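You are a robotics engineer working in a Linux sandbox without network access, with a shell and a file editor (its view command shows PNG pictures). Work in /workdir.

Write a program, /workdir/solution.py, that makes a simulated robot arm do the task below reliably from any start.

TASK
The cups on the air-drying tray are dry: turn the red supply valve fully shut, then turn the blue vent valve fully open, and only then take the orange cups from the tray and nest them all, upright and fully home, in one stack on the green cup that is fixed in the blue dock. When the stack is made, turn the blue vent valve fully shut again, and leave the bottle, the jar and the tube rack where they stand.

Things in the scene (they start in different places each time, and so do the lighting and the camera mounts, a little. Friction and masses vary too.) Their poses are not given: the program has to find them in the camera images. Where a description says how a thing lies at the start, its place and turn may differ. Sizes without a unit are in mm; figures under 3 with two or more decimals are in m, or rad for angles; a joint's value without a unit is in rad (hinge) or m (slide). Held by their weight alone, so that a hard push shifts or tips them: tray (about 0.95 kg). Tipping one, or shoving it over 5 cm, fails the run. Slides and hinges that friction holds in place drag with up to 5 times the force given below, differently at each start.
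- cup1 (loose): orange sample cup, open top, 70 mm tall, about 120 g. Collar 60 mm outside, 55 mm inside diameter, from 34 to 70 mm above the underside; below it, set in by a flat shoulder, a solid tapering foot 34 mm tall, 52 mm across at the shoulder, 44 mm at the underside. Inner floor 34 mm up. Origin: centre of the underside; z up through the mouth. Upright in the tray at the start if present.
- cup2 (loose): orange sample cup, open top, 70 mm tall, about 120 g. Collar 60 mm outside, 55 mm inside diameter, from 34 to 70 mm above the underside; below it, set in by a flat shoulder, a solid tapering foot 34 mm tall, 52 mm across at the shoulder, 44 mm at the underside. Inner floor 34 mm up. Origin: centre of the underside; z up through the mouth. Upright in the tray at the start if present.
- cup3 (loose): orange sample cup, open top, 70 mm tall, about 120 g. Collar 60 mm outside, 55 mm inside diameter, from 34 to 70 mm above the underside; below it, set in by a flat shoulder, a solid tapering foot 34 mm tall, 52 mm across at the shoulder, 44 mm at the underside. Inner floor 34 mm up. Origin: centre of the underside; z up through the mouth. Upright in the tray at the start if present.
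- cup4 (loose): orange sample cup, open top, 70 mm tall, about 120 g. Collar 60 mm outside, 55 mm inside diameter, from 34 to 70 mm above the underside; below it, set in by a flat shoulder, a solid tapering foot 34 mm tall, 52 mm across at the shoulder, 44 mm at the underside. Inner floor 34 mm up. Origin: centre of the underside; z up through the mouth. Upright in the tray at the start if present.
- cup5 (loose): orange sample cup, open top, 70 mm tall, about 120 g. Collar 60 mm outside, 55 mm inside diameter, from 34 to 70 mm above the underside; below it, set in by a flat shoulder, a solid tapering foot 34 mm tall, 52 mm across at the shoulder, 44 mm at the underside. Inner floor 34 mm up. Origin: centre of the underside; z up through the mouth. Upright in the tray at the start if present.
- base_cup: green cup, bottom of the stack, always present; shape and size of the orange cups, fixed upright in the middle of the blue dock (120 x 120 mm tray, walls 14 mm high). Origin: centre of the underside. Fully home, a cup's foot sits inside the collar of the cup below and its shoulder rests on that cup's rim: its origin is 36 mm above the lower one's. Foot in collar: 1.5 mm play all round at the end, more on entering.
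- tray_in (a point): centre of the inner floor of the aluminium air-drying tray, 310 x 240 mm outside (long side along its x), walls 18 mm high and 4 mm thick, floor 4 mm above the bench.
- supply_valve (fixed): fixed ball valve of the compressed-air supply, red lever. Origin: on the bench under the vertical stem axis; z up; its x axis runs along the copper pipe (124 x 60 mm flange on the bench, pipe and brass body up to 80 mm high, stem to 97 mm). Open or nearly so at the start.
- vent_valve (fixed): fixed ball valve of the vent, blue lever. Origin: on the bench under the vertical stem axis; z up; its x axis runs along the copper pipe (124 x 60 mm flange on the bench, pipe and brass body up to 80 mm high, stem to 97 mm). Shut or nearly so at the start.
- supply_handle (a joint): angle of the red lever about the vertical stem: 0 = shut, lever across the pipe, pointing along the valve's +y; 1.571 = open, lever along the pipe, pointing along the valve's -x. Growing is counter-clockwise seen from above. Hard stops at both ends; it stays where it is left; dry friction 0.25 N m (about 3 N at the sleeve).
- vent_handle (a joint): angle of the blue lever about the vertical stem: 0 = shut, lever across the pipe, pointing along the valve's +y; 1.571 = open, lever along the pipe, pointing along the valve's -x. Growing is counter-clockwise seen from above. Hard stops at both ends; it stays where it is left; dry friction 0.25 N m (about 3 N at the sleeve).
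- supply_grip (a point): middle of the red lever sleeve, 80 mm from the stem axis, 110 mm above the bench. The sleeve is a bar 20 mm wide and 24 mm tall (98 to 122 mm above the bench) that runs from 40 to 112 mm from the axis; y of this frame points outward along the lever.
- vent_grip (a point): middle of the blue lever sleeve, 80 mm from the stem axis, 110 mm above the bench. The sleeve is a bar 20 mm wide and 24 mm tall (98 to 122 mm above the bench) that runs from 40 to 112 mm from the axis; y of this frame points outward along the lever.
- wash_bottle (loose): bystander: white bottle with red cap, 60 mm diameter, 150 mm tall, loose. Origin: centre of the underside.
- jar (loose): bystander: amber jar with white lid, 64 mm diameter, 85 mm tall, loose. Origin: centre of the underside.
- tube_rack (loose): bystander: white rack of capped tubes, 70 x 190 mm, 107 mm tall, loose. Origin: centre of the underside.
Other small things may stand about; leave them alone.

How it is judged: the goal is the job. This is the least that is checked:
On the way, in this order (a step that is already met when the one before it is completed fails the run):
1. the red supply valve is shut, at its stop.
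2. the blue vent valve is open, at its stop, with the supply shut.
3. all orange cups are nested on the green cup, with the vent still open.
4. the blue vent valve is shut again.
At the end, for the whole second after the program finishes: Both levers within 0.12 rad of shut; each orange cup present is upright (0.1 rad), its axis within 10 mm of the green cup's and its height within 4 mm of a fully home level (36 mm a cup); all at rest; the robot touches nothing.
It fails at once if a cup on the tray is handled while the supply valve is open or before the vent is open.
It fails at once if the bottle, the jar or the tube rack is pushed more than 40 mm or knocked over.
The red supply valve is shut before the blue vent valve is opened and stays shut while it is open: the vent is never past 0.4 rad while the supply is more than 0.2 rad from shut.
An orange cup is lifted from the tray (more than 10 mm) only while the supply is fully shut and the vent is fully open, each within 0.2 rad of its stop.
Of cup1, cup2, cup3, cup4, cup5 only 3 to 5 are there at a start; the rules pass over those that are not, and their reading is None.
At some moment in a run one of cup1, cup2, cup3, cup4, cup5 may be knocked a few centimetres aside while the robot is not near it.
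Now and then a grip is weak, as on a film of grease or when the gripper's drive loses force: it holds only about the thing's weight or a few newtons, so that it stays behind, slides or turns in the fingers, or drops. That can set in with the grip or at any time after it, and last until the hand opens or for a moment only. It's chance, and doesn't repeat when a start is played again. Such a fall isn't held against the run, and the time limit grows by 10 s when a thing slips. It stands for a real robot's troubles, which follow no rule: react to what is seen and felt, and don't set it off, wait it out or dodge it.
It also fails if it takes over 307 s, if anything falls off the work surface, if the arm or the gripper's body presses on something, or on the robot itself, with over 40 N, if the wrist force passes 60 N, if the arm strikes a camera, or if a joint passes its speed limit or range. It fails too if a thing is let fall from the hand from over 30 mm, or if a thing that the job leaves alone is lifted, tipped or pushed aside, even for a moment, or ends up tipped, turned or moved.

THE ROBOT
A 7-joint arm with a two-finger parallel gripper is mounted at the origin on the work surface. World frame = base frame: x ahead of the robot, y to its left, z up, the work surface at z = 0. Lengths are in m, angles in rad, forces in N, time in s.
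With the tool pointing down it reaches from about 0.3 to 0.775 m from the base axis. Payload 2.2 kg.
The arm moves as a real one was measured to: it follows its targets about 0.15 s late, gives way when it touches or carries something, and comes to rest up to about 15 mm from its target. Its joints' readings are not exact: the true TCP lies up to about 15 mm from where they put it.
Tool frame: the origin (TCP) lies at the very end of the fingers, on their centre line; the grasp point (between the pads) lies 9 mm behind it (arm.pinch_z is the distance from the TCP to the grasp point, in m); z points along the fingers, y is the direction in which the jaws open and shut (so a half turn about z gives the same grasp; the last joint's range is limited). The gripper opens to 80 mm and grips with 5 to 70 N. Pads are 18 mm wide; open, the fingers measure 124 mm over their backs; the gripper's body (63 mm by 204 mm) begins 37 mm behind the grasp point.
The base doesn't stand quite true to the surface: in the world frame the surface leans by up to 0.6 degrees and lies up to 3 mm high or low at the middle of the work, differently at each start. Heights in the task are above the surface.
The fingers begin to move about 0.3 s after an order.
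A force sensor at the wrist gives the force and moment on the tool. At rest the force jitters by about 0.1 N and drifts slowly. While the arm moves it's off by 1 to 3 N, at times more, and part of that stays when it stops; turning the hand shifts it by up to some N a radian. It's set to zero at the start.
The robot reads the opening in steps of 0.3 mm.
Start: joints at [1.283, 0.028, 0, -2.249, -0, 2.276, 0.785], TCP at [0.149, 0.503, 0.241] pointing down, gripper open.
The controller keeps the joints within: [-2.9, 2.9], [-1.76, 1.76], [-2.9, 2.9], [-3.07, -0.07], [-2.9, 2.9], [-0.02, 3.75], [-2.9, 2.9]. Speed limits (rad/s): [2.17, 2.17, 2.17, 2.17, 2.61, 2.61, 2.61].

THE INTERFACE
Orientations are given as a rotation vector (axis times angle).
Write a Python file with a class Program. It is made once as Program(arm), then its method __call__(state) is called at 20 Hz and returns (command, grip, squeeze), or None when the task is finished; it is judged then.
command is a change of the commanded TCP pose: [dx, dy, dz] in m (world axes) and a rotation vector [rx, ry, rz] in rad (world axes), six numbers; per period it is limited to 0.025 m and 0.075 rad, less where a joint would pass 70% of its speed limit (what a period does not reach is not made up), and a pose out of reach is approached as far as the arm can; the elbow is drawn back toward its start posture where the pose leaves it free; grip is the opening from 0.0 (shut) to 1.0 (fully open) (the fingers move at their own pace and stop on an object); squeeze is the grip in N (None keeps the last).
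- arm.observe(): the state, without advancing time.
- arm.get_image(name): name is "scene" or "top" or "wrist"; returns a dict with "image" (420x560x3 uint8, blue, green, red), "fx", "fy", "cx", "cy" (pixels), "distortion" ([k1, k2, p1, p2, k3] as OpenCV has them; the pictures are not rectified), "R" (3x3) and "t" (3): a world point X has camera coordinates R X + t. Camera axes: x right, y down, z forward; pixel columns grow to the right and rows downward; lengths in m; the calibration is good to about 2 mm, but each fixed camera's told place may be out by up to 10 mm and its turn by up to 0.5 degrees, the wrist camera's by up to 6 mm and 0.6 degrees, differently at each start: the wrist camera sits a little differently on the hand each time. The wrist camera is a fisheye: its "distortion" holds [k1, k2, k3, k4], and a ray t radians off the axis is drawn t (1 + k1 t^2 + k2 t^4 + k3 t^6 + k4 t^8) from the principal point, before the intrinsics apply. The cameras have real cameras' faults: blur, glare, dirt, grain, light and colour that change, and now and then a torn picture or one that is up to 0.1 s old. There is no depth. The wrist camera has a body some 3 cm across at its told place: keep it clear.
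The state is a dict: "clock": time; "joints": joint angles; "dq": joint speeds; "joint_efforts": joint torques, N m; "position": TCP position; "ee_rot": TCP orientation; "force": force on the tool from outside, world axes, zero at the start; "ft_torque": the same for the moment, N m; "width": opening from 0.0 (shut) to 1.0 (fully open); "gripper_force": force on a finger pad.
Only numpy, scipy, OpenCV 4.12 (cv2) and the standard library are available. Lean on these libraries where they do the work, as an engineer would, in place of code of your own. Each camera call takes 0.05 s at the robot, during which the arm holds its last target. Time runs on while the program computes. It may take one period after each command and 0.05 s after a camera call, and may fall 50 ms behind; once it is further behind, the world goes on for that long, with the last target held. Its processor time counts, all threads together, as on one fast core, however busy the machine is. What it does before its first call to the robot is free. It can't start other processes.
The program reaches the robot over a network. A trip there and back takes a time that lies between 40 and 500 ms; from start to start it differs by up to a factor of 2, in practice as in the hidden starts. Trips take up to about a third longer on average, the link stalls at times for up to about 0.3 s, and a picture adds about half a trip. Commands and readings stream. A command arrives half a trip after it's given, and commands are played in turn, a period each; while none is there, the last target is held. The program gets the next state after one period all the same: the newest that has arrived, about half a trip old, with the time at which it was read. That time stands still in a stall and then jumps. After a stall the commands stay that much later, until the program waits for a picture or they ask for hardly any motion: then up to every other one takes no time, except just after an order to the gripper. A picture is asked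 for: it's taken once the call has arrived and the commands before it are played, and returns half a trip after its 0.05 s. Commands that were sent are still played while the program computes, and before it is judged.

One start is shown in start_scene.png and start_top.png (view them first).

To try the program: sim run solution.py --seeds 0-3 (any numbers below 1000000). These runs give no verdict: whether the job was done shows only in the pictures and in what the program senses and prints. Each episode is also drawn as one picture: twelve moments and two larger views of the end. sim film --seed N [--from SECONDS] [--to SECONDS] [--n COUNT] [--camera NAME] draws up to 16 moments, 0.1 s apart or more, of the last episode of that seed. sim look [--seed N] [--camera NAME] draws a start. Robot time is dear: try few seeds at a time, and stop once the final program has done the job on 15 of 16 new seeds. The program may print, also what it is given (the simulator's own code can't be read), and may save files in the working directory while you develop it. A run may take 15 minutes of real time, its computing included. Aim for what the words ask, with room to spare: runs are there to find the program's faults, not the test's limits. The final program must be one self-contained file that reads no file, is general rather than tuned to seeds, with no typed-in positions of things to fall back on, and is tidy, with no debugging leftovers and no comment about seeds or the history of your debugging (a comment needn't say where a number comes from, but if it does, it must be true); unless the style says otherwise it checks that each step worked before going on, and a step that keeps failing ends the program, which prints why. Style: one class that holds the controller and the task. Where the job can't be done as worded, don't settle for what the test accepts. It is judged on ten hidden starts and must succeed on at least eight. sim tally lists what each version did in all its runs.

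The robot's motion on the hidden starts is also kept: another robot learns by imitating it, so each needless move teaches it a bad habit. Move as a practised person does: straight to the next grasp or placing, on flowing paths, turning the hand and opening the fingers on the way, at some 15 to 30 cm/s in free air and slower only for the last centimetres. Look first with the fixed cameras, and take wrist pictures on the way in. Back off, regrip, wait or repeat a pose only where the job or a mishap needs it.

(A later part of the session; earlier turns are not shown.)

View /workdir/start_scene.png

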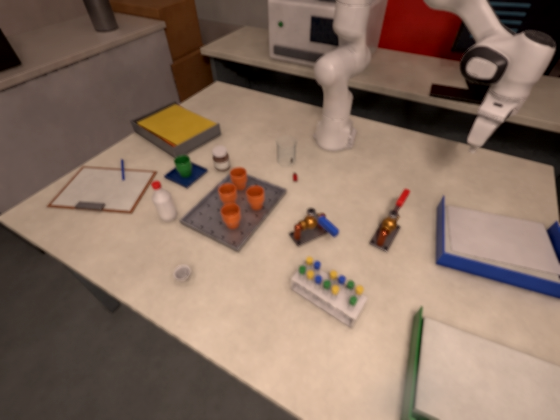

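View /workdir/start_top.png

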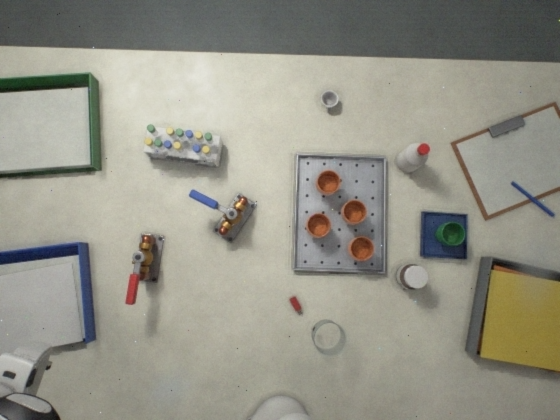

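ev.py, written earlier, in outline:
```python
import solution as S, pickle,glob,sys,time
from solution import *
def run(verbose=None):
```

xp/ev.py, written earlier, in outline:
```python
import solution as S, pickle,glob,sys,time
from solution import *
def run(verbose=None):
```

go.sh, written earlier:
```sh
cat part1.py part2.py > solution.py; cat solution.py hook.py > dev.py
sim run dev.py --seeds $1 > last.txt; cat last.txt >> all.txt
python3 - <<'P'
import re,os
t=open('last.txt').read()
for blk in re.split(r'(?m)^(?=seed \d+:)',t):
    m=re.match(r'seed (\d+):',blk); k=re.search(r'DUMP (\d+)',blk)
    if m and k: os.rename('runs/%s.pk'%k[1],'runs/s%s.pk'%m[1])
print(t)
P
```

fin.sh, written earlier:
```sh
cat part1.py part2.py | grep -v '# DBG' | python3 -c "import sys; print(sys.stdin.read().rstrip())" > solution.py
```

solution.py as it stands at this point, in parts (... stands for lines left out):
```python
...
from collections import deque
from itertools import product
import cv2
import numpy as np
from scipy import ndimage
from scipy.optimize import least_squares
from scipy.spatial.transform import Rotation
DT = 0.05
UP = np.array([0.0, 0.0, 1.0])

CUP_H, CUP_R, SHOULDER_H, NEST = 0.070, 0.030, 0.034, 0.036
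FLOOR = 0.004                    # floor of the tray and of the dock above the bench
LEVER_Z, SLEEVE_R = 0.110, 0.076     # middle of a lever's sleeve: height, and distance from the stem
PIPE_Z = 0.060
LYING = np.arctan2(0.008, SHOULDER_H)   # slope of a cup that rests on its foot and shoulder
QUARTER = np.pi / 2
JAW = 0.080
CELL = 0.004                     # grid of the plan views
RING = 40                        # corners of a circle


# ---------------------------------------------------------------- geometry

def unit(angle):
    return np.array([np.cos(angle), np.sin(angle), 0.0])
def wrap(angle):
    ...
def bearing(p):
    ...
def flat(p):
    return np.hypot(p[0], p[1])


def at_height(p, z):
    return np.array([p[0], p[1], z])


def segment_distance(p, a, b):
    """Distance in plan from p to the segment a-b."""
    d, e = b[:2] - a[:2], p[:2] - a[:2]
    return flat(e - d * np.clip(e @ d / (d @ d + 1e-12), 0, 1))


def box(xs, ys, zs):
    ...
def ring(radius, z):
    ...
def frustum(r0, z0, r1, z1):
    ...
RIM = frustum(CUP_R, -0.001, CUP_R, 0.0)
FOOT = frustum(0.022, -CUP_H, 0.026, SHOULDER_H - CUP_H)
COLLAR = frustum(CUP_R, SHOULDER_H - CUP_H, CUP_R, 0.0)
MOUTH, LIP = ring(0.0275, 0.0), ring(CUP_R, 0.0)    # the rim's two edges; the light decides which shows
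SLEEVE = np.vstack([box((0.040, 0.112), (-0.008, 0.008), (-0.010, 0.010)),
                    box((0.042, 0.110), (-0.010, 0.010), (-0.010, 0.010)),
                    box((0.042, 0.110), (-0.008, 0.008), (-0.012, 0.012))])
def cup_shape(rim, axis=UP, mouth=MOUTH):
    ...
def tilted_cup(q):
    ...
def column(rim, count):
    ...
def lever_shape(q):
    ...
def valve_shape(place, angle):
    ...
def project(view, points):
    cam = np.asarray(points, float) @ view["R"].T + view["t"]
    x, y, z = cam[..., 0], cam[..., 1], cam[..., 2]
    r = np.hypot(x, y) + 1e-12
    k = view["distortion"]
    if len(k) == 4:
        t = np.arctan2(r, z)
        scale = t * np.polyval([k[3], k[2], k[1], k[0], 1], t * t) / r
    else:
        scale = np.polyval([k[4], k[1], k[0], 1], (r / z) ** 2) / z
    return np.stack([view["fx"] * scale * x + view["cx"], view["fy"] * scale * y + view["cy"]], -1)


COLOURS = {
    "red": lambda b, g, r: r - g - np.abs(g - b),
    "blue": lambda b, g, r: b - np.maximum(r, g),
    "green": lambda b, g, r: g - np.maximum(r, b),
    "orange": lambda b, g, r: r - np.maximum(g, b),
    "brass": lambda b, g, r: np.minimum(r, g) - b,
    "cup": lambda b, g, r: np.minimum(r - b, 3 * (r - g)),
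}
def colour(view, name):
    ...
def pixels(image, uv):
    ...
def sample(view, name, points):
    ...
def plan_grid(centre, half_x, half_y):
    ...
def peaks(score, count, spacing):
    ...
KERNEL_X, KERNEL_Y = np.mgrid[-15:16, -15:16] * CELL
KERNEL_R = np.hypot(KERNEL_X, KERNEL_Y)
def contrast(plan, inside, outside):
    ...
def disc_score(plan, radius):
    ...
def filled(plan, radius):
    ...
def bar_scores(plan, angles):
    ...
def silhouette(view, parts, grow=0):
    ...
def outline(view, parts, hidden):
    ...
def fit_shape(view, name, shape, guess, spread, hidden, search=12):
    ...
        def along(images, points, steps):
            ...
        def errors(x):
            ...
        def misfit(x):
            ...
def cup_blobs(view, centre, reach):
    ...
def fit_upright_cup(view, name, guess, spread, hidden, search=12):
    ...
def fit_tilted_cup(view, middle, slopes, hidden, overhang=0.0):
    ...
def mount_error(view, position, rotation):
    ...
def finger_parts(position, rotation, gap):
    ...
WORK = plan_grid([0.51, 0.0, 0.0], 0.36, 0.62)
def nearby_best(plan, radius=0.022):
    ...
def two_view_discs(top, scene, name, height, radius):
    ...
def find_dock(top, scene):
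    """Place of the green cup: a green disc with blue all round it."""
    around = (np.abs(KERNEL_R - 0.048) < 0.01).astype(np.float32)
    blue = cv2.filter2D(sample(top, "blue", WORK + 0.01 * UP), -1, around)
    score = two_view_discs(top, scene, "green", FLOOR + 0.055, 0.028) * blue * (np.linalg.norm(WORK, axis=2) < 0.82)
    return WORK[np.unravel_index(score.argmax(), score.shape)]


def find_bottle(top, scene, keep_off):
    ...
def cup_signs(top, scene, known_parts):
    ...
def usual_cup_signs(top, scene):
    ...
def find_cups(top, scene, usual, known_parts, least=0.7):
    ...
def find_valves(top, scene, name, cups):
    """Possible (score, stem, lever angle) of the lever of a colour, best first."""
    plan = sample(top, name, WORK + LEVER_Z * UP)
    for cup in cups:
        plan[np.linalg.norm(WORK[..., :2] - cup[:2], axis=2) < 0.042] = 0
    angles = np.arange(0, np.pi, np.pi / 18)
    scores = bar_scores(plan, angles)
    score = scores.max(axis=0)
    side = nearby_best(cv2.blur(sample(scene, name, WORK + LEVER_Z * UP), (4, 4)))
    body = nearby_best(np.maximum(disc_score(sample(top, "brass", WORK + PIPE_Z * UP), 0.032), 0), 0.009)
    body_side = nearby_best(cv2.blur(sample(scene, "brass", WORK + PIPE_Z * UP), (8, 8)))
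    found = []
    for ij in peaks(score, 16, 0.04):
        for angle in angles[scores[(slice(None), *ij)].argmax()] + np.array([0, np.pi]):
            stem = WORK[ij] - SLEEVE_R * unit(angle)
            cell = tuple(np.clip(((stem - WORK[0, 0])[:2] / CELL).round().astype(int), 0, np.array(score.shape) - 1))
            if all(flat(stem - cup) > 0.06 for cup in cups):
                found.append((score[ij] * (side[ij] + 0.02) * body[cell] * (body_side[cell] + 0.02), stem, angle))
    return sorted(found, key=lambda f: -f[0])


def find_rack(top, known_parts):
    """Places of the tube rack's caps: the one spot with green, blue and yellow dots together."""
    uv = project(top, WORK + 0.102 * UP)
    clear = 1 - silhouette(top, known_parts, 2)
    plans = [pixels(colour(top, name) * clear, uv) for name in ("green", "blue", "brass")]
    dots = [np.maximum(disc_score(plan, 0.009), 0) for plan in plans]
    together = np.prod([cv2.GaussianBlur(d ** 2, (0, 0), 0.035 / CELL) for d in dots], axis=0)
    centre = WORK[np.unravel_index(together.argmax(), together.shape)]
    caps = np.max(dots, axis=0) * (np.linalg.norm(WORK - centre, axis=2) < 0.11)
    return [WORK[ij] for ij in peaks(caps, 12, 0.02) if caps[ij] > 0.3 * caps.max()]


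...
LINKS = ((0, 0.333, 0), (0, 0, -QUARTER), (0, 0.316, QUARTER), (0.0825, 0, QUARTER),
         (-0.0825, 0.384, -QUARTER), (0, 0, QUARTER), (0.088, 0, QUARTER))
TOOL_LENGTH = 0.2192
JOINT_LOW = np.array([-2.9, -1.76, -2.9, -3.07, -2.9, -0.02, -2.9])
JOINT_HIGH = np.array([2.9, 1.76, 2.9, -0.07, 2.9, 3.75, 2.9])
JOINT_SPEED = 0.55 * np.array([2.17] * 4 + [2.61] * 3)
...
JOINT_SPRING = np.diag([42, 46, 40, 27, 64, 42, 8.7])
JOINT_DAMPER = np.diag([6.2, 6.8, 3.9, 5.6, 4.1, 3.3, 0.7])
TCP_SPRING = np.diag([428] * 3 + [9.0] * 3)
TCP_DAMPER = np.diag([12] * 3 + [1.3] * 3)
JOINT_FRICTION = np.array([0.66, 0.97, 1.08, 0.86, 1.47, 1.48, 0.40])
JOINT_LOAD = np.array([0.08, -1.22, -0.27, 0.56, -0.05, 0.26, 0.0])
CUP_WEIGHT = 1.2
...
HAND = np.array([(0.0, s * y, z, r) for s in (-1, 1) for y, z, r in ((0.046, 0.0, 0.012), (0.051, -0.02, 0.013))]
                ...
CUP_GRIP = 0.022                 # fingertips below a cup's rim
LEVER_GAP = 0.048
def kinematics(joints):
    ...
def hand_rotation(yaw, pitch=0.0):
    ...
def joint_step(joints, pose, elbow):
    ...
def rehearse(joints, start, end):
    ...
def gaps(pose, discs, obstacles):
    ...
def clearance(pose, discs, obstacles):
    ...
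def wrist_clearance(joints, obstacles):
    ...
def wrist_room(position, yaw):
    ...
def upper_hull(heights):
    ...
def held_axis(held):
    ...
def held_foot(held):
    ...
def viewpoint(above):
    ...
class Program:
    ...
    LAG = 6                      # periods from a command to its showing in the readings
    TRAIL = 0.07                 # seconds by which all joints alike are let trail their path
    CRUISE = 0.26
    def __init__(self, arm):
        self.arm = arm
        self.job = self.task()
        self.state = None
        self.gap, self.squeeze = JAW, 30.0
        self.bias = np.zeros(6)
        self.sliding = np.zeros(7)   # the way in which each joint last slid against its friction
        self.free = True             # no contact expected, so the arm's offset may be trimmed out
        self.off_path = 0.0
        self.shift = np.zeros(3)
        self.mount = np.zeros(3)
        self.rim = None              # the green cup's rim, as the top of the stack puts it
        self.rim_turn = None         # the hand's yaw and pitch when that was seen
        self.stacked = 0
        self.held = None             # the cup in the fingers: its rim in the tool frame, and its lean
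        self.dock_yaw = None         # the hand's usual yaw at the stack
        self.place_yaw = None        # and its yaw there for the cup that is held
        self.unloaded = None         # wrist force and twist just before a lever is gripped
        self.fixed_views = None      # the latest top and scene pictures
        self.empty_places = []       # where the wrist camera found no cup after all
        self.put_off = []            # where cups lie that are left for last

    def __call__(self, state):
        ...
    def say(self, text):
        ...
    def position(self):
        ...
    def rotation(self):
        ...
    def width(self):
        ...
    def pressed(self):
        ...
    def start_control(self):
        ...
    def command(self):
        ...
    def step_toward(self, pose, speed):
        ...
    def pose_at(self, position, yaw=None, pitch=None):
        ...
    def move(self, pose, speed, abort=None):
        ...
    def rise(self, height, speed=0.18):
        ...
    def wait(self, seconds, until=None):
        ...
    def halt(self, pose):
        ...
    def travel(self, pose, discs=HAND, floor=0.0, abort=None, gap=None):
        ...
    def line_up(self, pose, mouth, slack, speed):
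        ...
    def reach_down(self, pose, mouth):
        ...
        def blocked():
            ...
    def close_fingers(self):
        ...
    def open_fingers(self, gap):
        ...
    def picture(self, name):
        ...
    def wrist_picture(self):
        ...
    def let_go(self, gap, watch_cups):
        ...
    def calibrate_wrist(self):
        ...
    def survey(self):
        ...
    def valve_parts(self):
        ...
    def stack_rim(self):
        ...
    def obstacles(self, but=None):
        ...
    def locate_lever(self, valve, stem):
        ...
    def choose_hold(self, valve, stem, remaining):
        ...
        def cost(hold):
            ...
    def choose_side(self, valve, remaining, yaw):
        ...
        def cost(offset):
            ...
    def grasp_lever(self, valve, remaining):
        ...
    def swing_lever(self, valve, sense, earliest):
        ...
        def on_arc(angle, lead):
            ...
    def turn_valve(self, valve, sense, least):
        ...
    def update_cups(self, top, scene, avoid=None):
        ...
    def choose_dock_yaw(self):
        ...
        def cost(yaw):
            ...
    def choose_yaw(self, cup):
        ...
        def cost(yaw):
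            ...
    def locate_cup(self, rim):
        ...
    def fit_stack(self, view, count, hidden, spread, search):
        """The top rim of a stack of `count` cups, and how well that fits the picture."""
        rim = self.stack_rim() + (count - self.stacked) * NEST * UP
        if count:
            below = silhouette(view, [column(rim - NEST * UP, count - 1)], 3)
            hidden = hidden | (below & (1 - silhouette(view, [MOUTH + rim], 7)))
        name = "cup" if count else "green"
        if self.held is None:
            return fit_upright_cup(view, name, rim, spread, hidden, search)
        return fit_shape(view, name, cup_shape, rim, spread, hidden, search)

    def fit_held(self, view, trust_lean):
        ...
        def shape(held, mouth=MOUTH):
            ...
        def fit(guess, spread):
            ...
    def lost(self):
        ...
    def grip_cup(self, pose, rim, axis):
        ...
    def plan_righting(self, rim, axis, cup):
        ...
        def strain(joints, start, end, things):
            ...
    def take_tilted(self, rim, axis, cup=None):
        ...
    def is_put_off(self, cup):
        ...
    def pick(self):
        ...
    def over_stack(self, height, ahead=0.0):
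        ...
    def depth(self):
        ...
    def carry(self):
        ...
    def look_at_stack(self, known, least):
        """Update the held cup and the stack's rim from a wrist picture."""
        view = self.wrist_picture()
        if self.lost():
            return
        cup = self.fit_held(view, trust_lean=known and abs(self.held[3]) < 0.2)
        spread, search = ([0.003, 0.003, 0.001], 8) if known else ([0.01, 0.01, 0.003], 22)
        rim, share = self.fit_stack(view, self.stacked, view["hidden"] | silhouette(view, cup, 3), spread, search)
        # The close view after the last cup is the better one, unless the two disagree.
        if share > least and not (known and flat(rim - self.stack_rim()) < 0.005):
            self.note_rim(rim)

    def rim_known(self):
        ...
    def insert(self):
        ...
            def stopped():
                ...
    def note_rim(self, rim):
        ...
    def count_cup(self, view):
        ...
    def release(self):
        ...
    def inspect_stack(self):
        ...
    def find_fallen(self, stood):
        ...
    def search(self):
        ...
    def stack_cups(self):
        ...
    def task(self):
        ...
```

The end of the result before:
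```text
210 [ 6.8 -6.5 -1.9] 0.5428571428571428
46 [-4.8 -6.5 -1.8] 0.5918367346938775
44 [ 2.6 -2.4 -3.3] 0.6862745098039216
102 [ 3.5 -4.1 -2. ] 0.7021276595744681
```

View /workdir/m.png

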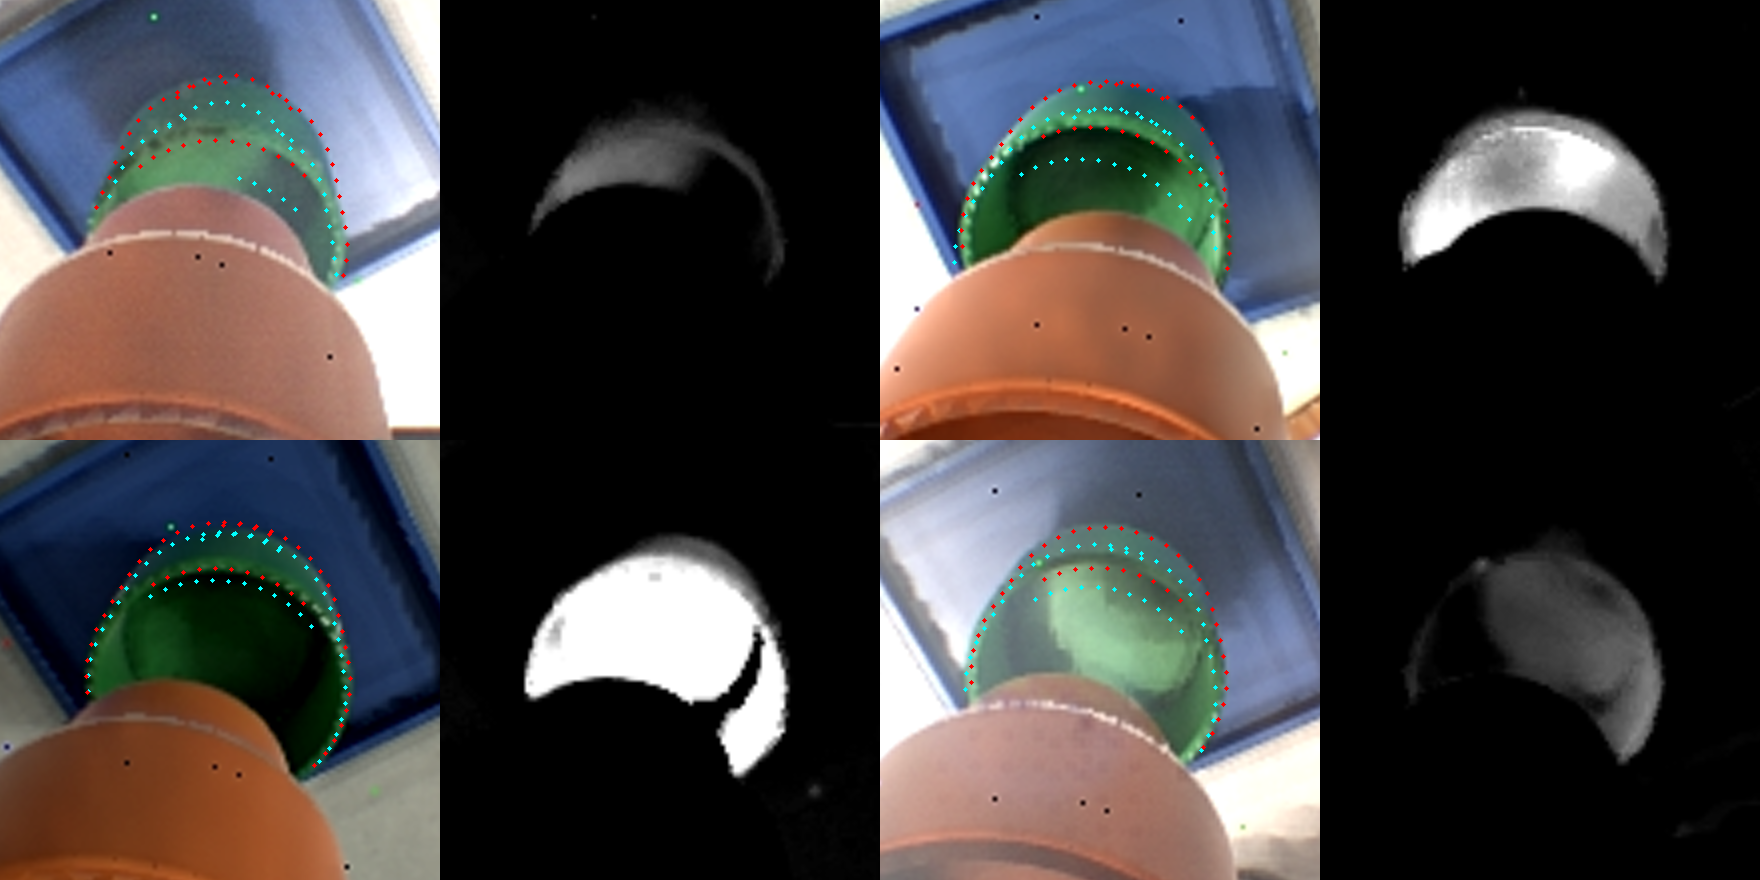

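```bash
cd /workdir && cat > t11.py <<'P'
import ev, solution as S
from solution import *
np.set_printoptions(precision=1,suppress=True,linewidth=200,sign=' ')
S.COLOURS['teal']=lambda b,g,r: g-(r+b)/2
S.COLOURS['t2']=lambda b,g,r: g-.6*r-.4*b
seeds=sorted({c[0] for c in ev.cases})
for s in seeds:
    P=[c for c in ev.cases if c[0]==s and c[2]=='placed']; H=[c for c in ev.cases if c[0]==s and c[2]=='held']
    if not P or not H or P[0][3]['hand'][0][2]>.11 or H[0][1]>P[0][1]: continue
    v=dict(P[0][3]); pos=v['hand'][0]; p=Program(None); p.dock=pos; p.rim=pos+(.022-NEST)*UP; true=p.fit_stack(v,1,v['hidden'],[.005]*3,16)[0]-NEST*UP
    v=dict(H[0][3]); pos,R=v['hand']; p.held=np.array([0,0,-.023,0.]); cup=p.fit_held(v,True); hid=v['hidden']|silhouette(v,cup,3); txt='%4s'%s
    for name,f in(('green',0),('teal',0),('t2',0),('teal',1)):
        g=at_height(pos,true[2]-.002)
        q,sh=fit_upright_cup(v,name,g,[.01,.01,.003],hid,22) if f else fit_shape(v,name,cup_shape,g,[.01,.01,.003],hid,22)
        txt+=' | %s %.2f'%(R.inv().apply(q-true)[:2]*1e3,sh)
    print(txt)
P
python3 t11.py
```

```text
   1 | [-0.9 -1.1] 0.85 | [ 0.4 -0.9] 1.00 | [ 0.6 -0.9] 1.00 | [ 0.4 -0.9] 1.00
  10 | [-0.5 -1.2] 0.96 | [ 0.6 -0.9] 0.98 | [ 0.9 -0.9] 0.98 | [ 0.6 -0.9] 0.98
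 102 | [-4.1 -2.1] 0.70 | [ 1.5 -0.6] 0.80 | [ 1.6 -0.6] 0.82 | [ 1.3 -0.7] 0.97
  11 | [-2.  -0.8] 0.86 | [-0.6 -0.7] 0.98 | [-0.4 -0.7] 1.00 | [-0.6 -0.7] 0.98
  12 | [-1.4 -1.1] 0.68 | [-0.4 -1. ] 0.87 | [-0.  -0.9] 0.85 | [-0.4 -1. ] 0.87
 210 | [-7.1 -1.7] 0.51 | [ 1.7 -0.5] 0.75 | [ 2.3 -0.5] 0.77 | [ 1.5 -0.5] 0.77
   4 | [ 112.4  189.7] 0.00 | [ 112.4  189.7] 0.00 | [ 112.4  189.7] 0.00 | [ 112.4  189.7] 0.00
  44 | [-3.4 -0.7] 0.65 | [-1.5  0. ] 1.00 | [-1.2  0.2] 1.00 | [-1.5  0. ] 1.00
  46 | [-7.2 -2.6] 0.57 | [-0.6 -0.5] 0.96 | [-0.2 -0.3] 0.96 | [-0.6 -0.5] 0.96
   5 | [ 0.1 -0.5] 0.88 | [ 0.7  0.1] 0.95 | [ 1.   0.2] 1.00 | [ 0.7  0.1] 0.95
   6 | [-0.6 -1.1] 0.55 | [ 0.9 -1. ] 0.88 | [ 1.1 -1. ] 0.88 | [ 0.9 -1. ] 0.88
   7 | [-0.8 -0.2] 0.78 | [ 1.1 -0.2] 0.93 | [ 1.4 -0.2] 0.93 | [ 1.1 -0.2] 0.93
   8 | [ 0.2 -1.1] 0.94 | [ 0.9 -1. ] 0.96 | [ 1. -1.] 0.96 | [ 0.9 -1. ] 0.96
   9 | [-0.5 -1.6] 0.94 | [ 0.4 -1.4] 1.00 | [ 0.6 -1.4] 1.00 | [ 0.4 -1.4] 1.00
```

```bash
cd /workdir && python3 - <<'P'
s=open('part1.py').read()
def rep(a,b):
    global s
    assert s.count(a)==1,(s.count(a),a)
    s=s.replace(a,b)
rep('''    "orange": lambda''','''    "teal": lambda b, g, r: g - (r + b) / 2,     # the green cup, also where it mirrors the dock
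    "orange": lambda''')
open('part1.py','w').write(s)
s=open('part2.py').read()
rep('name = "cup" if count else "green"','name = "cup" if count else "teal"')
rep('''        # The close view after the last cup is the better one, unless the two disagree.
        if share > least and not (known and flat(rim - self.stack_rim()) < 0.005):
            self.note_rim(rim)
''','''        if share > least:
            # Where this view agrees with the one after the last cup, the two count alike.
            agreed = known and flat(rim - self.stack_rim()) < 0.010
            self.note_rim((rim + self.stack_rim()) / 2 if agreed else rim)
''')
rep('''        self.unloaded = None ''','''        self.usual_signs = None      # how strongly a cup shows in the top and scene pictures
        self.unloaded = None ''')
open('part2.py','w').write(s)
P
bash fin.sh; awk 'length>120{print FNR": "length}' solution.py; grep -n -i "seed\|DBG\|open(\|pickle" solution.py
python3 - <<'P'
import ast,re
src=open('/workdir/solution.py').read(); t=ast.parse(src)
names=[n.name for n in ast.walk(t) if isinstance(n,ast.FunctionDef)]+re.findall(r'\b[A-Z][A-Z_]{2,}\b',src)
print('used once:',{n for n in names if len(re.findall(r'\b%s\b'%n,src))<2})
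P
sim run solution.py --seeds 300-304 | tee final2.txt | grep -v "is nested"
```

```text
used once: {'ZXY', 'INTER_LINEAR', 'segment_distance', '__call__', '__init__'}
seed 300: ran (50.67 s, 0.93 s of it while the program computed)
  peaks (forces smoothed over 0.04 s; joint_speed as a share of its limit): {'wrist_N': 21.34, 'joint_speed': 0.54}
  printed:
       0.5 s  3 cups on the tray
       8.4 s  supply valve shut: at its stop after 1.46 rad
      14.7 s  vent valve open: at its stop after 1.45 rad
      48.4 s  vent valve shut: at its stop after 1.56 rad
      49.3 s  done: 3 cups nested, both valves shut
seed 301: ran (56.22 s, 1.18 s of it while the program computed)
  peaks (forces smoothed over 0.04 s; joint_speed as a share of its limit): {'wrist_N': 18.09, 'joint_speed': 0.56}
  printed:
       0.6 s  4 cups on the tray
       7.8 s  supply valve shut: at its stop after 1.41 rad
      13.9 s  vent valve open: at its stop after 1.56 rad
      54.0 s  vent valve shut: at its stop after 1.58 rad
      54.8 s  done: 4 cups nested, both valves shut
seed 302: ran (65.31 s, 0.69 s of it while the program computed)
  peaks (forces smoothed over 0.04 s; joint_speed as a share of its limit): {'wrist_N': 14.38, 'joint_speed': 0.56}
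  printed:
       0.5 s  5 cups on the tray
       8.1 s  supply valve shut: at its stop after 1.54 rad
      13.8 s  vent valve open: at its stop after 1.46 rad
      63.1 s  vent valve shut: at its stop after 1.57 rad
      63.9 s  done: 5 cups nested, both valves shut
seed 303: ran (56.92 s, 0.81 s of it while the program computed)
  peaks (forces smoothed over 0.04 s; joint_speed as a share of its limit): {'wrist_N': 13.17, 'joint_speed': 0.5}
  printed:
       0.4 s  4 cups on the tray
       8.0 s  supply valve shut: at its stop after 1.45 rad
      13.8 s  vent valve open: at its stop after 1.48 rad
      54.7 s  vent valve shut: at its stop after 1.56 rad
      55.5 s  done: 4 cups nested, both valves shut
seed 304: ran (50.83 s, 0.65 s of it while the program computed)
  peaks (forces smoothed over 0.04 s; joint_speed as a share of its limit): {'wrist_N': 25.22, 'joint_speed': 0.56}
  printed:
       0.5 s  3 cups on the tray
       9.0 s  supply valve shut: at its stop after 1.40 rad
      15.1 s  vent valve open: at its stop after 1.49 rad
      48.6 s  vent valve shut: at its stop after 1.56 rad
      49.4 s  done: 3 cups nested, both valves shut
seed 300 drawn, picture: /workdir/pics/film_93_300.png
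seed 301 drawn, picture: /workdir/pics/film_93_301.png
seed 302 drawn, picture: /workdir/pics/film_93_302.png
seed 303 drawn, picture: /workdir/pics/film_93_303.png
seed 304 drawn, picture: /workdir/pics/film_93_304.png
5 run
```

```bash
cd /workdir && python3 - <<'P'
s=open('part1.py').read()
a=s.index("def segment_distance"); b=s.index("def box(")
open('part1.py','w').write(s[:a]+s[b:])
P
cp solution.py prev.py; bash fin.sh; diff prev.py solution.py; sim run solution.py --seeds 305-310 | tee -a final2.txt | grep -v "is nested"
```

```text
52,57d51
< def segment_distance(p, a, b):
<     """Distance in plan from p to the segment a-b."""
<     d, e = b[:2] - a[:2], p[:2] - a[:2]
<     return flat(e - d * np.clip(e @ d / (d @ d + 1e-12), 0, 1))
< 
< 
seed 305: ran (49.28 s, 0.79 s of it while the program computed)
  peaks (forces smoothed over 0.04 s; joint_speed as a share of its limit): {'wrist_N': 18.62, 'joint_speed': 0.56}
  printed:
       0.5 s  3 cups on the tray
       7.9 s  supply valve shut: at its stop after 1.51 rad
      13.7 s  vent valve open: at its stop after 1.51 rad
      47.0 s  vent valve shut: at its stop after 1.56 rad
      47.9 s  done: 3 cups nested, both valves shut
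seed 306: ran (53.53 s, 0.66 s of it while the program computed)
  peaks (forces smoothed over 0.04 s; joint_speed as a share of its limit): {'wrist_N': 14.19, 'joint_speed': 0.54}
  printed:
       0.5 s  3 cups on the tray
       7.9 s  supply valve shut: at its stop after 1.49 rad
      14.3 s  vent valve open: at its stop after 1.55 rad
      27.0 s  the cup is out of the fingers
      51.3 s  vent valve shut: at its stop after 1.57 rad
      52.1 s  done: 3 cups nested, both valves shut
seed 307: ran (67.37 s, 0.94 s of it while the program computed)
  peaks (forces smoothed over 0.04 s; joint_speed as a share of its limit): {'wrist_N': 17.17, 'joint_speed': 0.56}
  printed:
       0.6 s  5 cups on the tray
       7.8 s  supply valve shut: at its stop after 1.40 rad
      13.7 s  vent valve open: at its stop after 1.57 rad
      65.1 s  vent valve shut: at its stop after 1.58 rad
      66.0 s  done: 5 cups nested, both valves shut
seed 308: ran (57.24 s, 0.6 s of it while the program computed)
  peaks (forces smoothed over 0.04 s; joint_speed as a share of its limit): {'wrist_N': 16.05, 'joint_speed': 0.56}
  printed:
       0.5 s  4 cups on the tray
       7.7 s  supply valve shut: at its stop after 1.45 rad
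      13.8 s  vent valve open: at its stop after 1.57 rad
      55.0 s  vent valve shut: at its stop after 1.57 rad
      55.9 s  done: 4 cups nested, both valves shut
seed 309: ran (50.77 s, 0.76 s of it while the program computed)
  peaks (forces smoothed over 0.04 s; joint_speed as a share of its limit): {'wrist_N': 18.49, 'joint_speed': 0.57}
  printed:
       0.6 s  3 cups on the tray
       8.7 s  supply valve shut: at its stop after 1.56 rad
      15.1 s  vent valve open: at its stop after 1.52 rad
      48.5 s  vent valve shut: at its stop after 1.58 rad
      49.4 s  done: 3 cups nested, both valves shut
seed 310: ran (15.67 s, 0.49 s of it while the program computed)
  peaks (forces smoothed over 0.04 s; joint_speed as a share of its limit): {'wrist_N': 14.5, 'joint_speed': 0.54}
  printed:
       0.5 s  4 cups on the tray
       7.8 s  supply valve shut: at its stop after 1.48 rad
      10.1 s  missed the vent lever
      11.5 s  missed the vent lever
      12.9 s  missed the vent lever
      14.3 s  missed the vent lever
      14.3 s  stopped: the vent valve could not be turned to its stop
seed 305 drawn, picture: /workdir/pics/film_99_305.png
seed 306 drawn, picture: /workdir/pics/film_99_306.png
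seed 307 drawn, picture: /workdir/pics/film_99_307.png
seed 308 drawn, picture: /workdir/pics/film_99_308.png
seed 309 drawn, picture: /workdir/pics/film_99_309.png
seed 310 drawn, picture: /workdir/pics/film_99_310.png
6 run
```

View /workdir/pics/film_99_310.png

```bash
cd /workdir && bash go.sh 310 "" | cut -c1-130 | head -40; bash fin.sh
```

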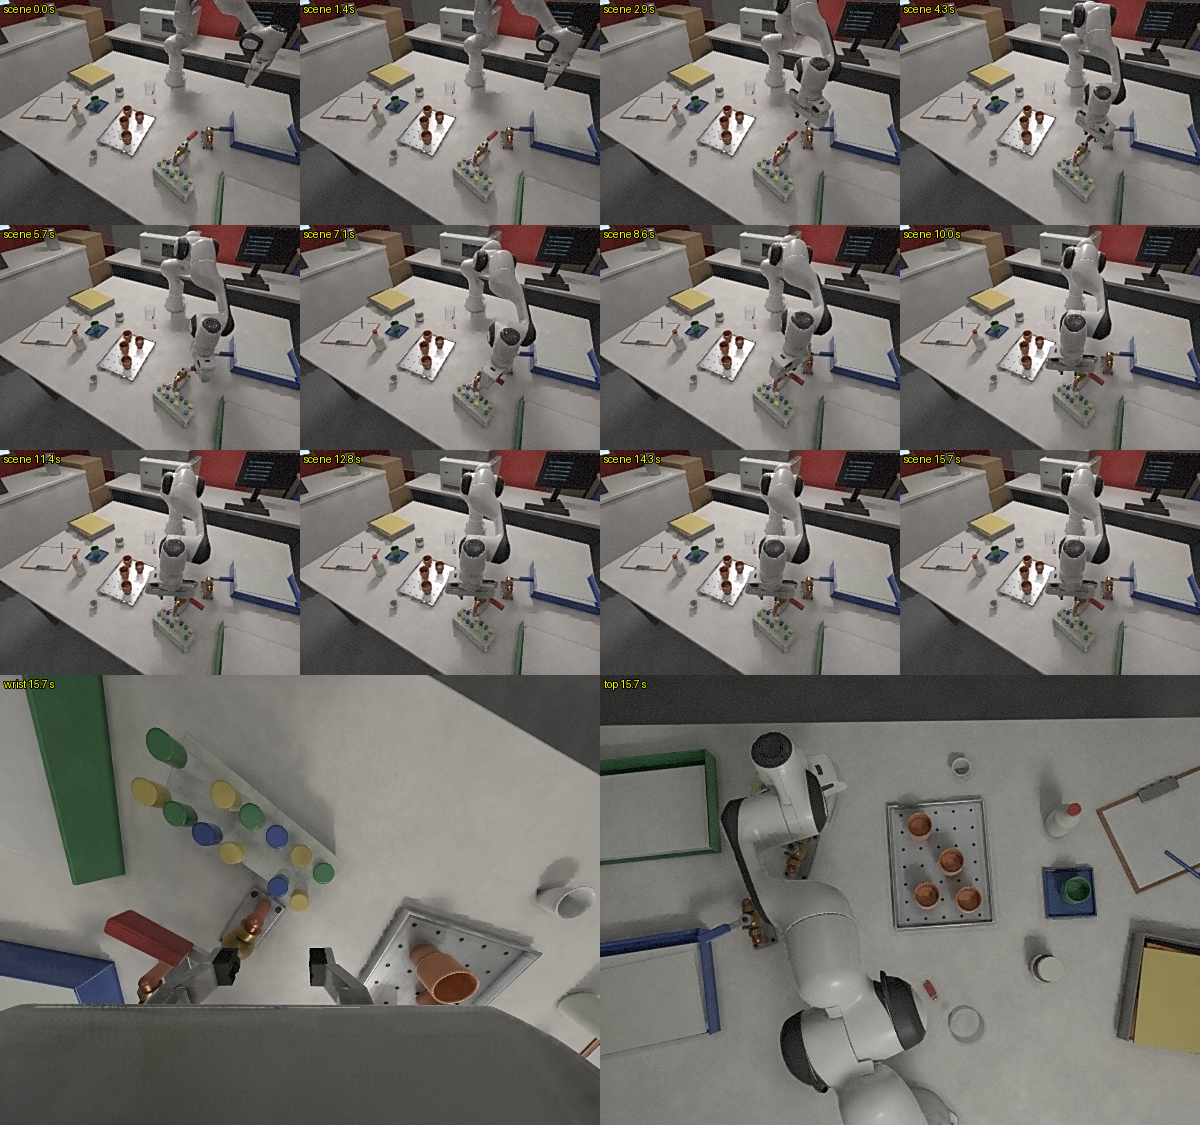

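```text
seed 310: ran (15.58 s, 0.38 s of it while the program computed)
  peaks (forces smoothed over 0.04 s; joint_speed as a share of its limit): {'wrist_N': 14.18, 'joint_speed': 0.54}
  printed:
       0.5 s  4 cups on the tray
       3.2 s  lever fit [0.6421 0.2801 0.1043 2.7829] [ 0.0007 -0.0059 -0.0057] 1.00
       6.9 s  turned 1.40 drag 13.3 24.8 felt True r 0.072
       7.7 s  after: [-0.0119 -0.0001 -0.0016] 1.280 hand 1.379 share 0.53
       7.7 s  supply valve shut: at its stop after 1.50 rad
       9.4 s  lever fit [0.8475 0.2885 0.0888 3.4675] [ 0.0414  0.0165 -0.0155] 0.34
       9.6 s  lever fit [0.8468 0.2886 0.0898 3.4629] [ 0.0407  0.0165 -0.0146] 0.28
       9.9 s  lever fit [0.8381 0.2845 0.091  3.4663] [ 0.032   0.0124 -0.0133] 0.32
      10.0 s  missed the vent lever
      10.8 s  lever fit [0.8481 0.2849 0.0906 3.4475] [ 0.0419  0.0129 -0.0137] 0.31
      11.1 s  lever fit [0.8368 0.2816 0.1007 3.4621] [ 0.0307  0.0095 -0.0036] 0.24
      11.3 s  lever fit [0.8377 0.2836 0.0952 3.4769] [ 0.0316  0.0116 -0.0091] 0.26
      11.4 s  missed the vent lever
      12.2 s  lever fit [0.8481 0.2859 0.0897 3.454 ] [ 0.042   0.0138 -0.0146] 0.35
      12.4 s  lever fit [0.8373 0.2842 0.0953 3.4881] [ 0.0311  0.0122 -0.009 ] 0.27
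      12.7 s  lever fit [0.8363 0.2836 0.0998 3.4874] [ 0.0302  0.0115 -0.0045] 0.24
      12.8 s  missed the vent lever
      13.6 s  lever fit [0.8481 0.2857 0.0911 3.4582] [ 0.042   0.0136 -0.0132] 0.31
      13.8 s  lever fit [0.8374 0.2829 0.1002 3.4822] [ 0.0313  0.0108 -0.0041] 0.22
      14.1 s  lever fit [0.8378 0.2821 0.1016 3.4737] [ 0.0317  0.01   -0.0027] 0.30
      14.2 s  missed the vent lever
      14.2 s  stopped: the vent valve could not be turned to its stop
    DUMP 76223883
seed 310 drawn, picture: /workdir/pics/film_100_310.png
1 run
```

```bash
cd /workdir && python3 - <<'P'
from solution import *
import pickle
np.set_printoptions(precision=3,suppress=True,linewidth=200)
log,views=pickle.load(open('runs/s310.pk','rb')); d={n:v for n,c,v,i in views[:3]}; pickle.dump(d,open('d0/s310.pk','wb'))
out=[]
for s in (310,43,30):
    d=pickle.load(open('d0/s%d.pk'%s,'rb')); T,S=d['top'],d['scene']
    cups=find_cups(T,S,usual_cup_signs(T,S),[],1.4)
    print(s,[('%.1e'%a,b[:2],round(c,1)) for a,b,c in find_valves(T,S,'blue',cups)[:6]])
    row=[]
    for v,n,z,k in((T,'blue',.11,500),(S,'blue',.11,500),(T,'brass',.06,1200),(S,'brass',.06,1200)):
        row.append(cv2.cvtColor(cv2.resize(np.clip(sample(v,n,WORK+z*UP)[::-1,:150:-1]*k,0,255).astype(np.uint8),(400,450)),8))
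    out.append(np.hstack([cv2.resize(T['image'][90:320,60:264],(400,450))]+row))
cv2.imwrite('m.png',np.vstack(out))
P
```

View /workdir/m.png

```text
310 [('1.4e-06', array([0.805, 0.278]), np.float64(3.5)), ('7.2e-07', array([0.812, 0.229]), np.float64(1.9)), ('7.0e-07', array([ 0.622, -0.304]), np.float64(3.1)), ('5.8e-07', array([ 0.553, -0.654]), np.float64(0.9)), ('3.5e-07', array([0.187, 0.443]), np.float64(0.2)), ('1.8e-07', array([ 0.49 , -0.252]), np.float64(4.7))]
43 [('3.0e-04', array([0.472, 0.385]), np.float64(1.9)), ('6.4e-05', array([0.942, 0.216]), np.float64(3.1)), ('6.1e-05', array([0.916, 0.194]), np.float64(3.7)), ('1.1e-05', array([0.898, 0.216]), np.float64(3.1)), ('6.2e-06', array([0.746, 0.216]), np.float64(0.0)), ('2.1e-07', array([ 0.548, -0.666]), np.float64(1.0))]
30 [('4.7e-04', array([0.424, 0.369]), np.float64(1.9)), ('1.0e-05', array([0.799, 0.302]), np.float64(4.0)), ('4.9e-06', array([0.804, 0.231]), np.float64(2.4)), ('2.8e-06', array([0.63, 0.3 ]), np.float64(0.0)), ('1.8e-06', array([0.782, 0.3  ]), np.float64(3.1)), ('7.3e-08', array([ 0.533, -0.654]), np.float64(0.9))]
```

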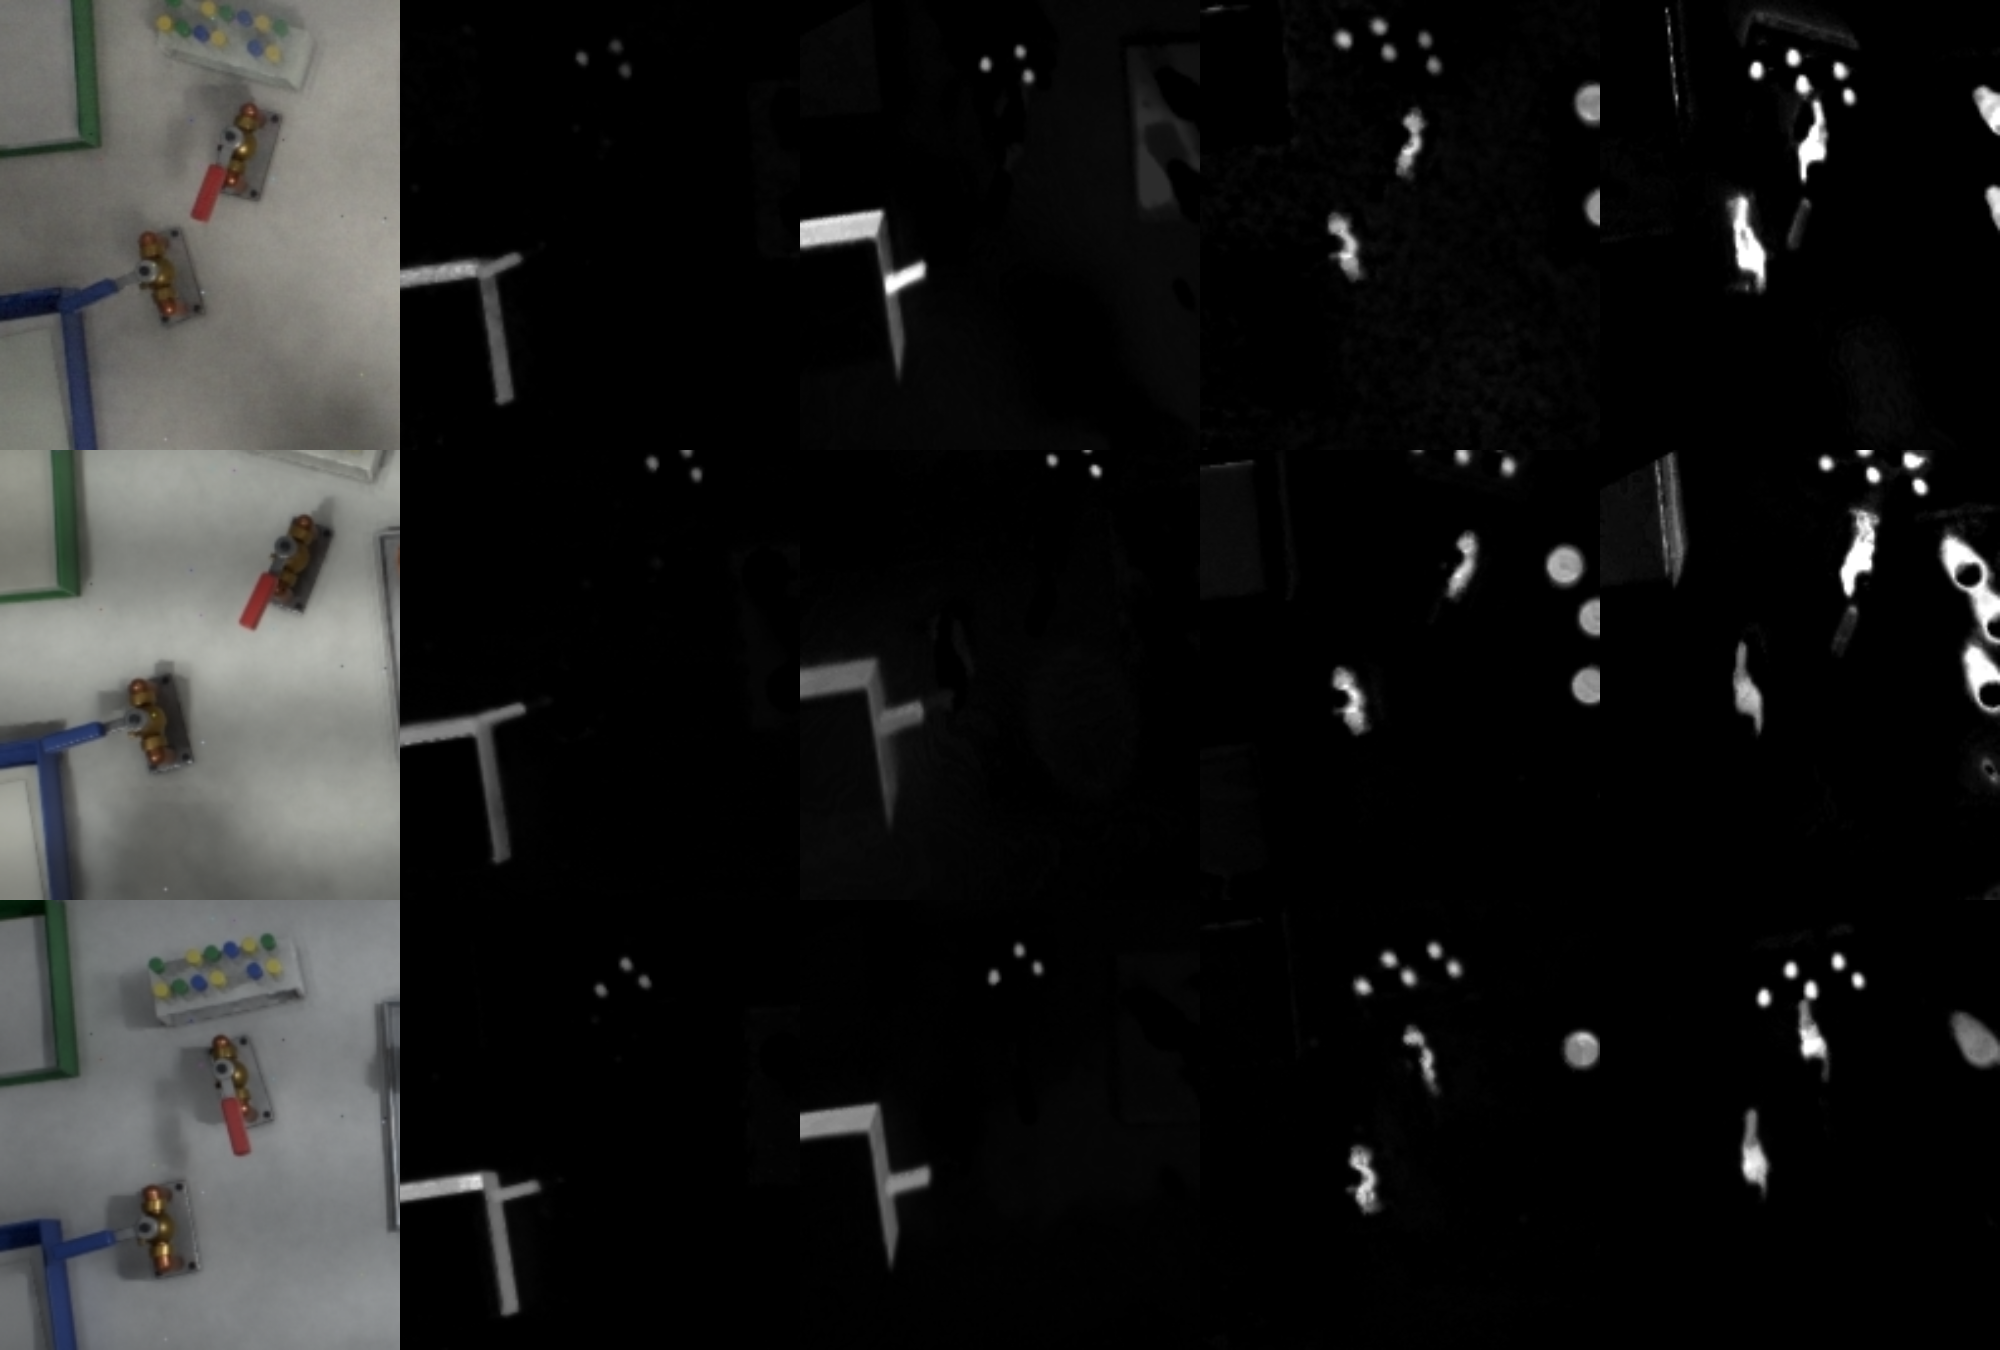

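```bash
cd /workdir && cp solution.py prev.py && python3 - <<'P'
s=open('part1.py').read()
a=s.index("    scores = bar_scores(plan, angles)\n    score = scores.max"); b=s.index("def find_rack")
s=s[:a]+'''    side = nearby_best(cv2.blur(sample(scene, name, WORK + LEVER_Z * UP), (4, 4)))
    sleeves = np.maximum(bar_scores(plan, angles), 0) * (side + 0.02)
    body = nearby_best(np.maximum(disc_score(sample(top, "brass", WORK + PIPE_Z * UP), 0.032), 0), 0.009)
    body *= nearby_best(cv2.blur(sample(scene, "brass", WORK + PIPE_Z * UP), (8, 8))) + 0.02
    body[np.linalg.norm(WORK, axis=2) > REACH] = 0
    for cup in cups:
        body[np.linalg.norm(WORK[..., :2] - cup[:2], axis=2) < 0.06] = 0
    # A sleeve counts only together with a brass body where its stem would be.
    angles = np.append(angles, angles + np.pi)
    scores = np.array([sleeve * ndimage.shift(body, SLEEVE_R * unit(a)[:2] / CELL, order=0)
                       for sleeve, a in zip([*sleeves, *sleeves], angles)])
    found = []
    for half in (slice(None, len(sleeves)), slice(len(sleeves), None)):
        score = scores[half].max(axis=0)
        for ij in peaks(score, 6, 0.04):
            angle = angles[half][scores[(half, *ij)].argmax()]
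            found.append((score[ij], WORK[ij] - SLEEVE_R * unit(angle), angle))
    return sorted(found, key=lambda f: -f[0])


'''+s[b:]
s=s.replace("(np.linalg.norm(WORK, axis=2) < 0.82)","(np.linalg.norm(WORK, axis=2) < REACH)")
s=s.replace("JAW = 0.080\n","JAW = 0.080\nREACH = 0.82                     # nothing that is to be handled stands further from the base\n")
open('part1.py','w').write(s)
P
bash fin.sh; cat > t12.py <<'P'
import solution as N, prev as O, pickle, numpy as np, time
from collections import deque
class A:
    def __init__(s,d): s.d=d
    def get_image(s,n): return s.d[n]
    def observe(s): return {'clock':0}
for s in [310,210]+list(range(48)):
    R=[]
    for M in (O,N):
        d=pickle.load(open('d0/s%d.pk'%s,'rb')); p=M.Program(A(d)); p.state={'clock':0}; p.path=deque([0]); p.say=lambda t:0; t=time.time(); p.survey(); R.append(p)
    t=time.time()-t; T,S=d['top'],d['scene']; c0=N.find_cups(T,S,p.usual_signs,[],1.4)
    pr=sorted([(r[0]*b[0],r,b) for r in N.find_valves(T,S,'red',c0) for b in N.find_valves(T,S,'blue',c0) if N.flat(r[1]-b[1])>.09],key=lambda x:-x[0])
    oth=next(x for x in pr if max(N.flat(x[k][1]-pr[0][k][1]) for k in(1,2))>.04)
    o,n=R
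    print(s,'cups',len(o.cups),len(n.cups),'move mm/rad',*['%.0f/%.2f'%(1e3*N.flat(a['place']-b['place']),abs(N.wrap(a['angle']-b['angle']))) for a,b in((o.supply,n.supply),(o.vent,n.vent))],'margin %.0f'%(pr[0][0]/oth[0]),'%.2fs'%t, n.vent['place'].round(3) if s==310 else '')
P
python3 t12.py | paste - -
```

```text
310 cups 4 4 move mm/rad 0/0.00 369/1.75 margin 37 1.07s [0.455 0.393 0.   ]	210 cups 5 5 move mm/rad 13/0.17 0/0.00 margin 16 0.73s 
0 cups 3 3 move mm/rad 15/0.17 14/0.17 margin 4 0.83s 	1 cups 4 4 move mm/rad 6/0.00 0/0.00 margin 11 0.80s 
2 cups 4 4 move mm/rad 4/0.00 13/0.17 margin 23 0.90s 	3 cups 4 4 move mm/rad 4/0.00 0/0.00 margin 38 0.96s 
4 cups 5 5 move mm/rad 0/0.00 13/0.17 margin 16 0.97s 	5 cups 3 3 move mm/rad 15/0.17 15/0.17 margin 20 0.69s 
6 cups 5 5 move mm/rad 0/0.00 0/0.00 margin 6 0.89s 	7 cups 3 3 move mm/rad 13/0.17 17/0.17 margin 56 0.99s 
8 cups 4 4 move mm/rad 13/0.17 0/0.00 margin 16 0.71s 	9 cups 4 4 move mm/rad 989/2.27 0/0.00 margin 1 0.74s 
10 cups 4 4 move mm/rad 0/0.00 10/0.17 margin 14 0.92s 	11 cups 3 3 move mm/rad 0/0.00 0/0.00 margin 19 0.76s 
12 cups 5 5 move mm/rad 6/0.00 4/0.00 margin 8 0.88s 	13 cups 4 4 move mm/rad 4/0.00 0/0.00 margin 15 0.93s 
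14 cups 5 5 move mm/rad 0/0.00 0/0.00 margin 52 0.89s 	15 cups 3 3 move mm/rad 15/0.17 4/0.00 margin 25 1.04s 
16 cups 4 4 move mm/rad 4/0.00 13/0.17 margin 32 1.05s 	17 cups 5 5 move mm/rad 0/0.00 0/0.00 margin 18 0.92s 
18 cups 4 4 move mm/rad 0/0.00 4/0.00 margin 13 0.80s 	19 cups 4 4 move mm/rad 0/0.00 13/0.17 margin 17 0.87s 
20 cups 3 3 move mm/rad 4/0.00 0/0.00 margin 39 2.08s 	21 cups 4 4 move mm/rad 0/0.00 13/0.17 margin 4 0.75s 
22 cups 3 3 move mm/rad 4/0.00 13/0.17 margin 30 0.81s 	23 cups 4 4 move mm/rad 12/0.17 0/0.00 margin 57 0.99s 
24 cups 5 5 move mm/rad 13/0.17 0/0.00 margin 25 1.00s 	25 cups 4 4 move mm/rad 14/0.17 0/0.00 margin 36 0.82s 
26 cups 4 4 move mm/rad 0/0.00 4/0.00 margin 19 0.76s 	27 cups 3 3 move mm/rad 17/0.17 0/0.00 margin 10 0.71s 
28 cups 5 5 move mm/rad 9/0.00 0/0.00 margin 40 0.72s 	29 cups 3 3 move mm/rad 0/0.00 4/0.00 margin 10 0.90s 
30 cups 4 4 move mm/rad 4/0.00 0/0.00 margin 16 0.77s 	31 cups 4 4 move mm/rad 0/0.00 0/0.00 margin 42 0.90s 
32 cups 5 5 move mm/rad 17/0.17 15/0.17 margin 13 0.96s 	33 cups 4 4 move mm/rad 6/0.00 0/0.00 margin 38 0.78s 
34 cups 3 3 move mm/rad 4/0.00 6/0.00 margin 22 0.75s 	35 cups 4 4 move mm/rad 17/0.17 0/0.00 margin 20 0.95s 
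36 cups 3 3 move mm/rad 4/0.00 13/0.17 margin 9 0.94s 	37 cups 4 4 move mm/rad 4/0.00 0/0.00 margin 21 1.11s 
38 cups 4 4 move mm/rad 4/0.00 0/0.00 margin 8 0.96s 	39 cups 3 3 move mm/rad 6/0.00 0/0.00 margin 5 0.92s 
40 cups 5 5 move mm/rad 17/0.17 4/0.00 margin 13 0.90s 	41 cups 4 4 move mm/rad 0/0.00 0/0.00 margin 7 0.98s 
42 cups 5 5 move mm/rad 4/0.00 13/0.17 margin 40 0.97s 	43 cups 5 5 move mm/rad 0/0.00 0/0.00 margin 22 1.00s 
44 cups 3 3 move mm/rad 6/0.00 13/0.17 margin 9 0.82s 	45 cups 5 5 move mm/rad 4/0.00 0/0.00 margin 23 0.98s 
46 cups 5 5 move mm/rad 0/0.00 0/0.00 margin 34 1.04s 	47 cups 4 4 move mm/rad 13/0.00 13/0.17 margin 27 0.96s
```

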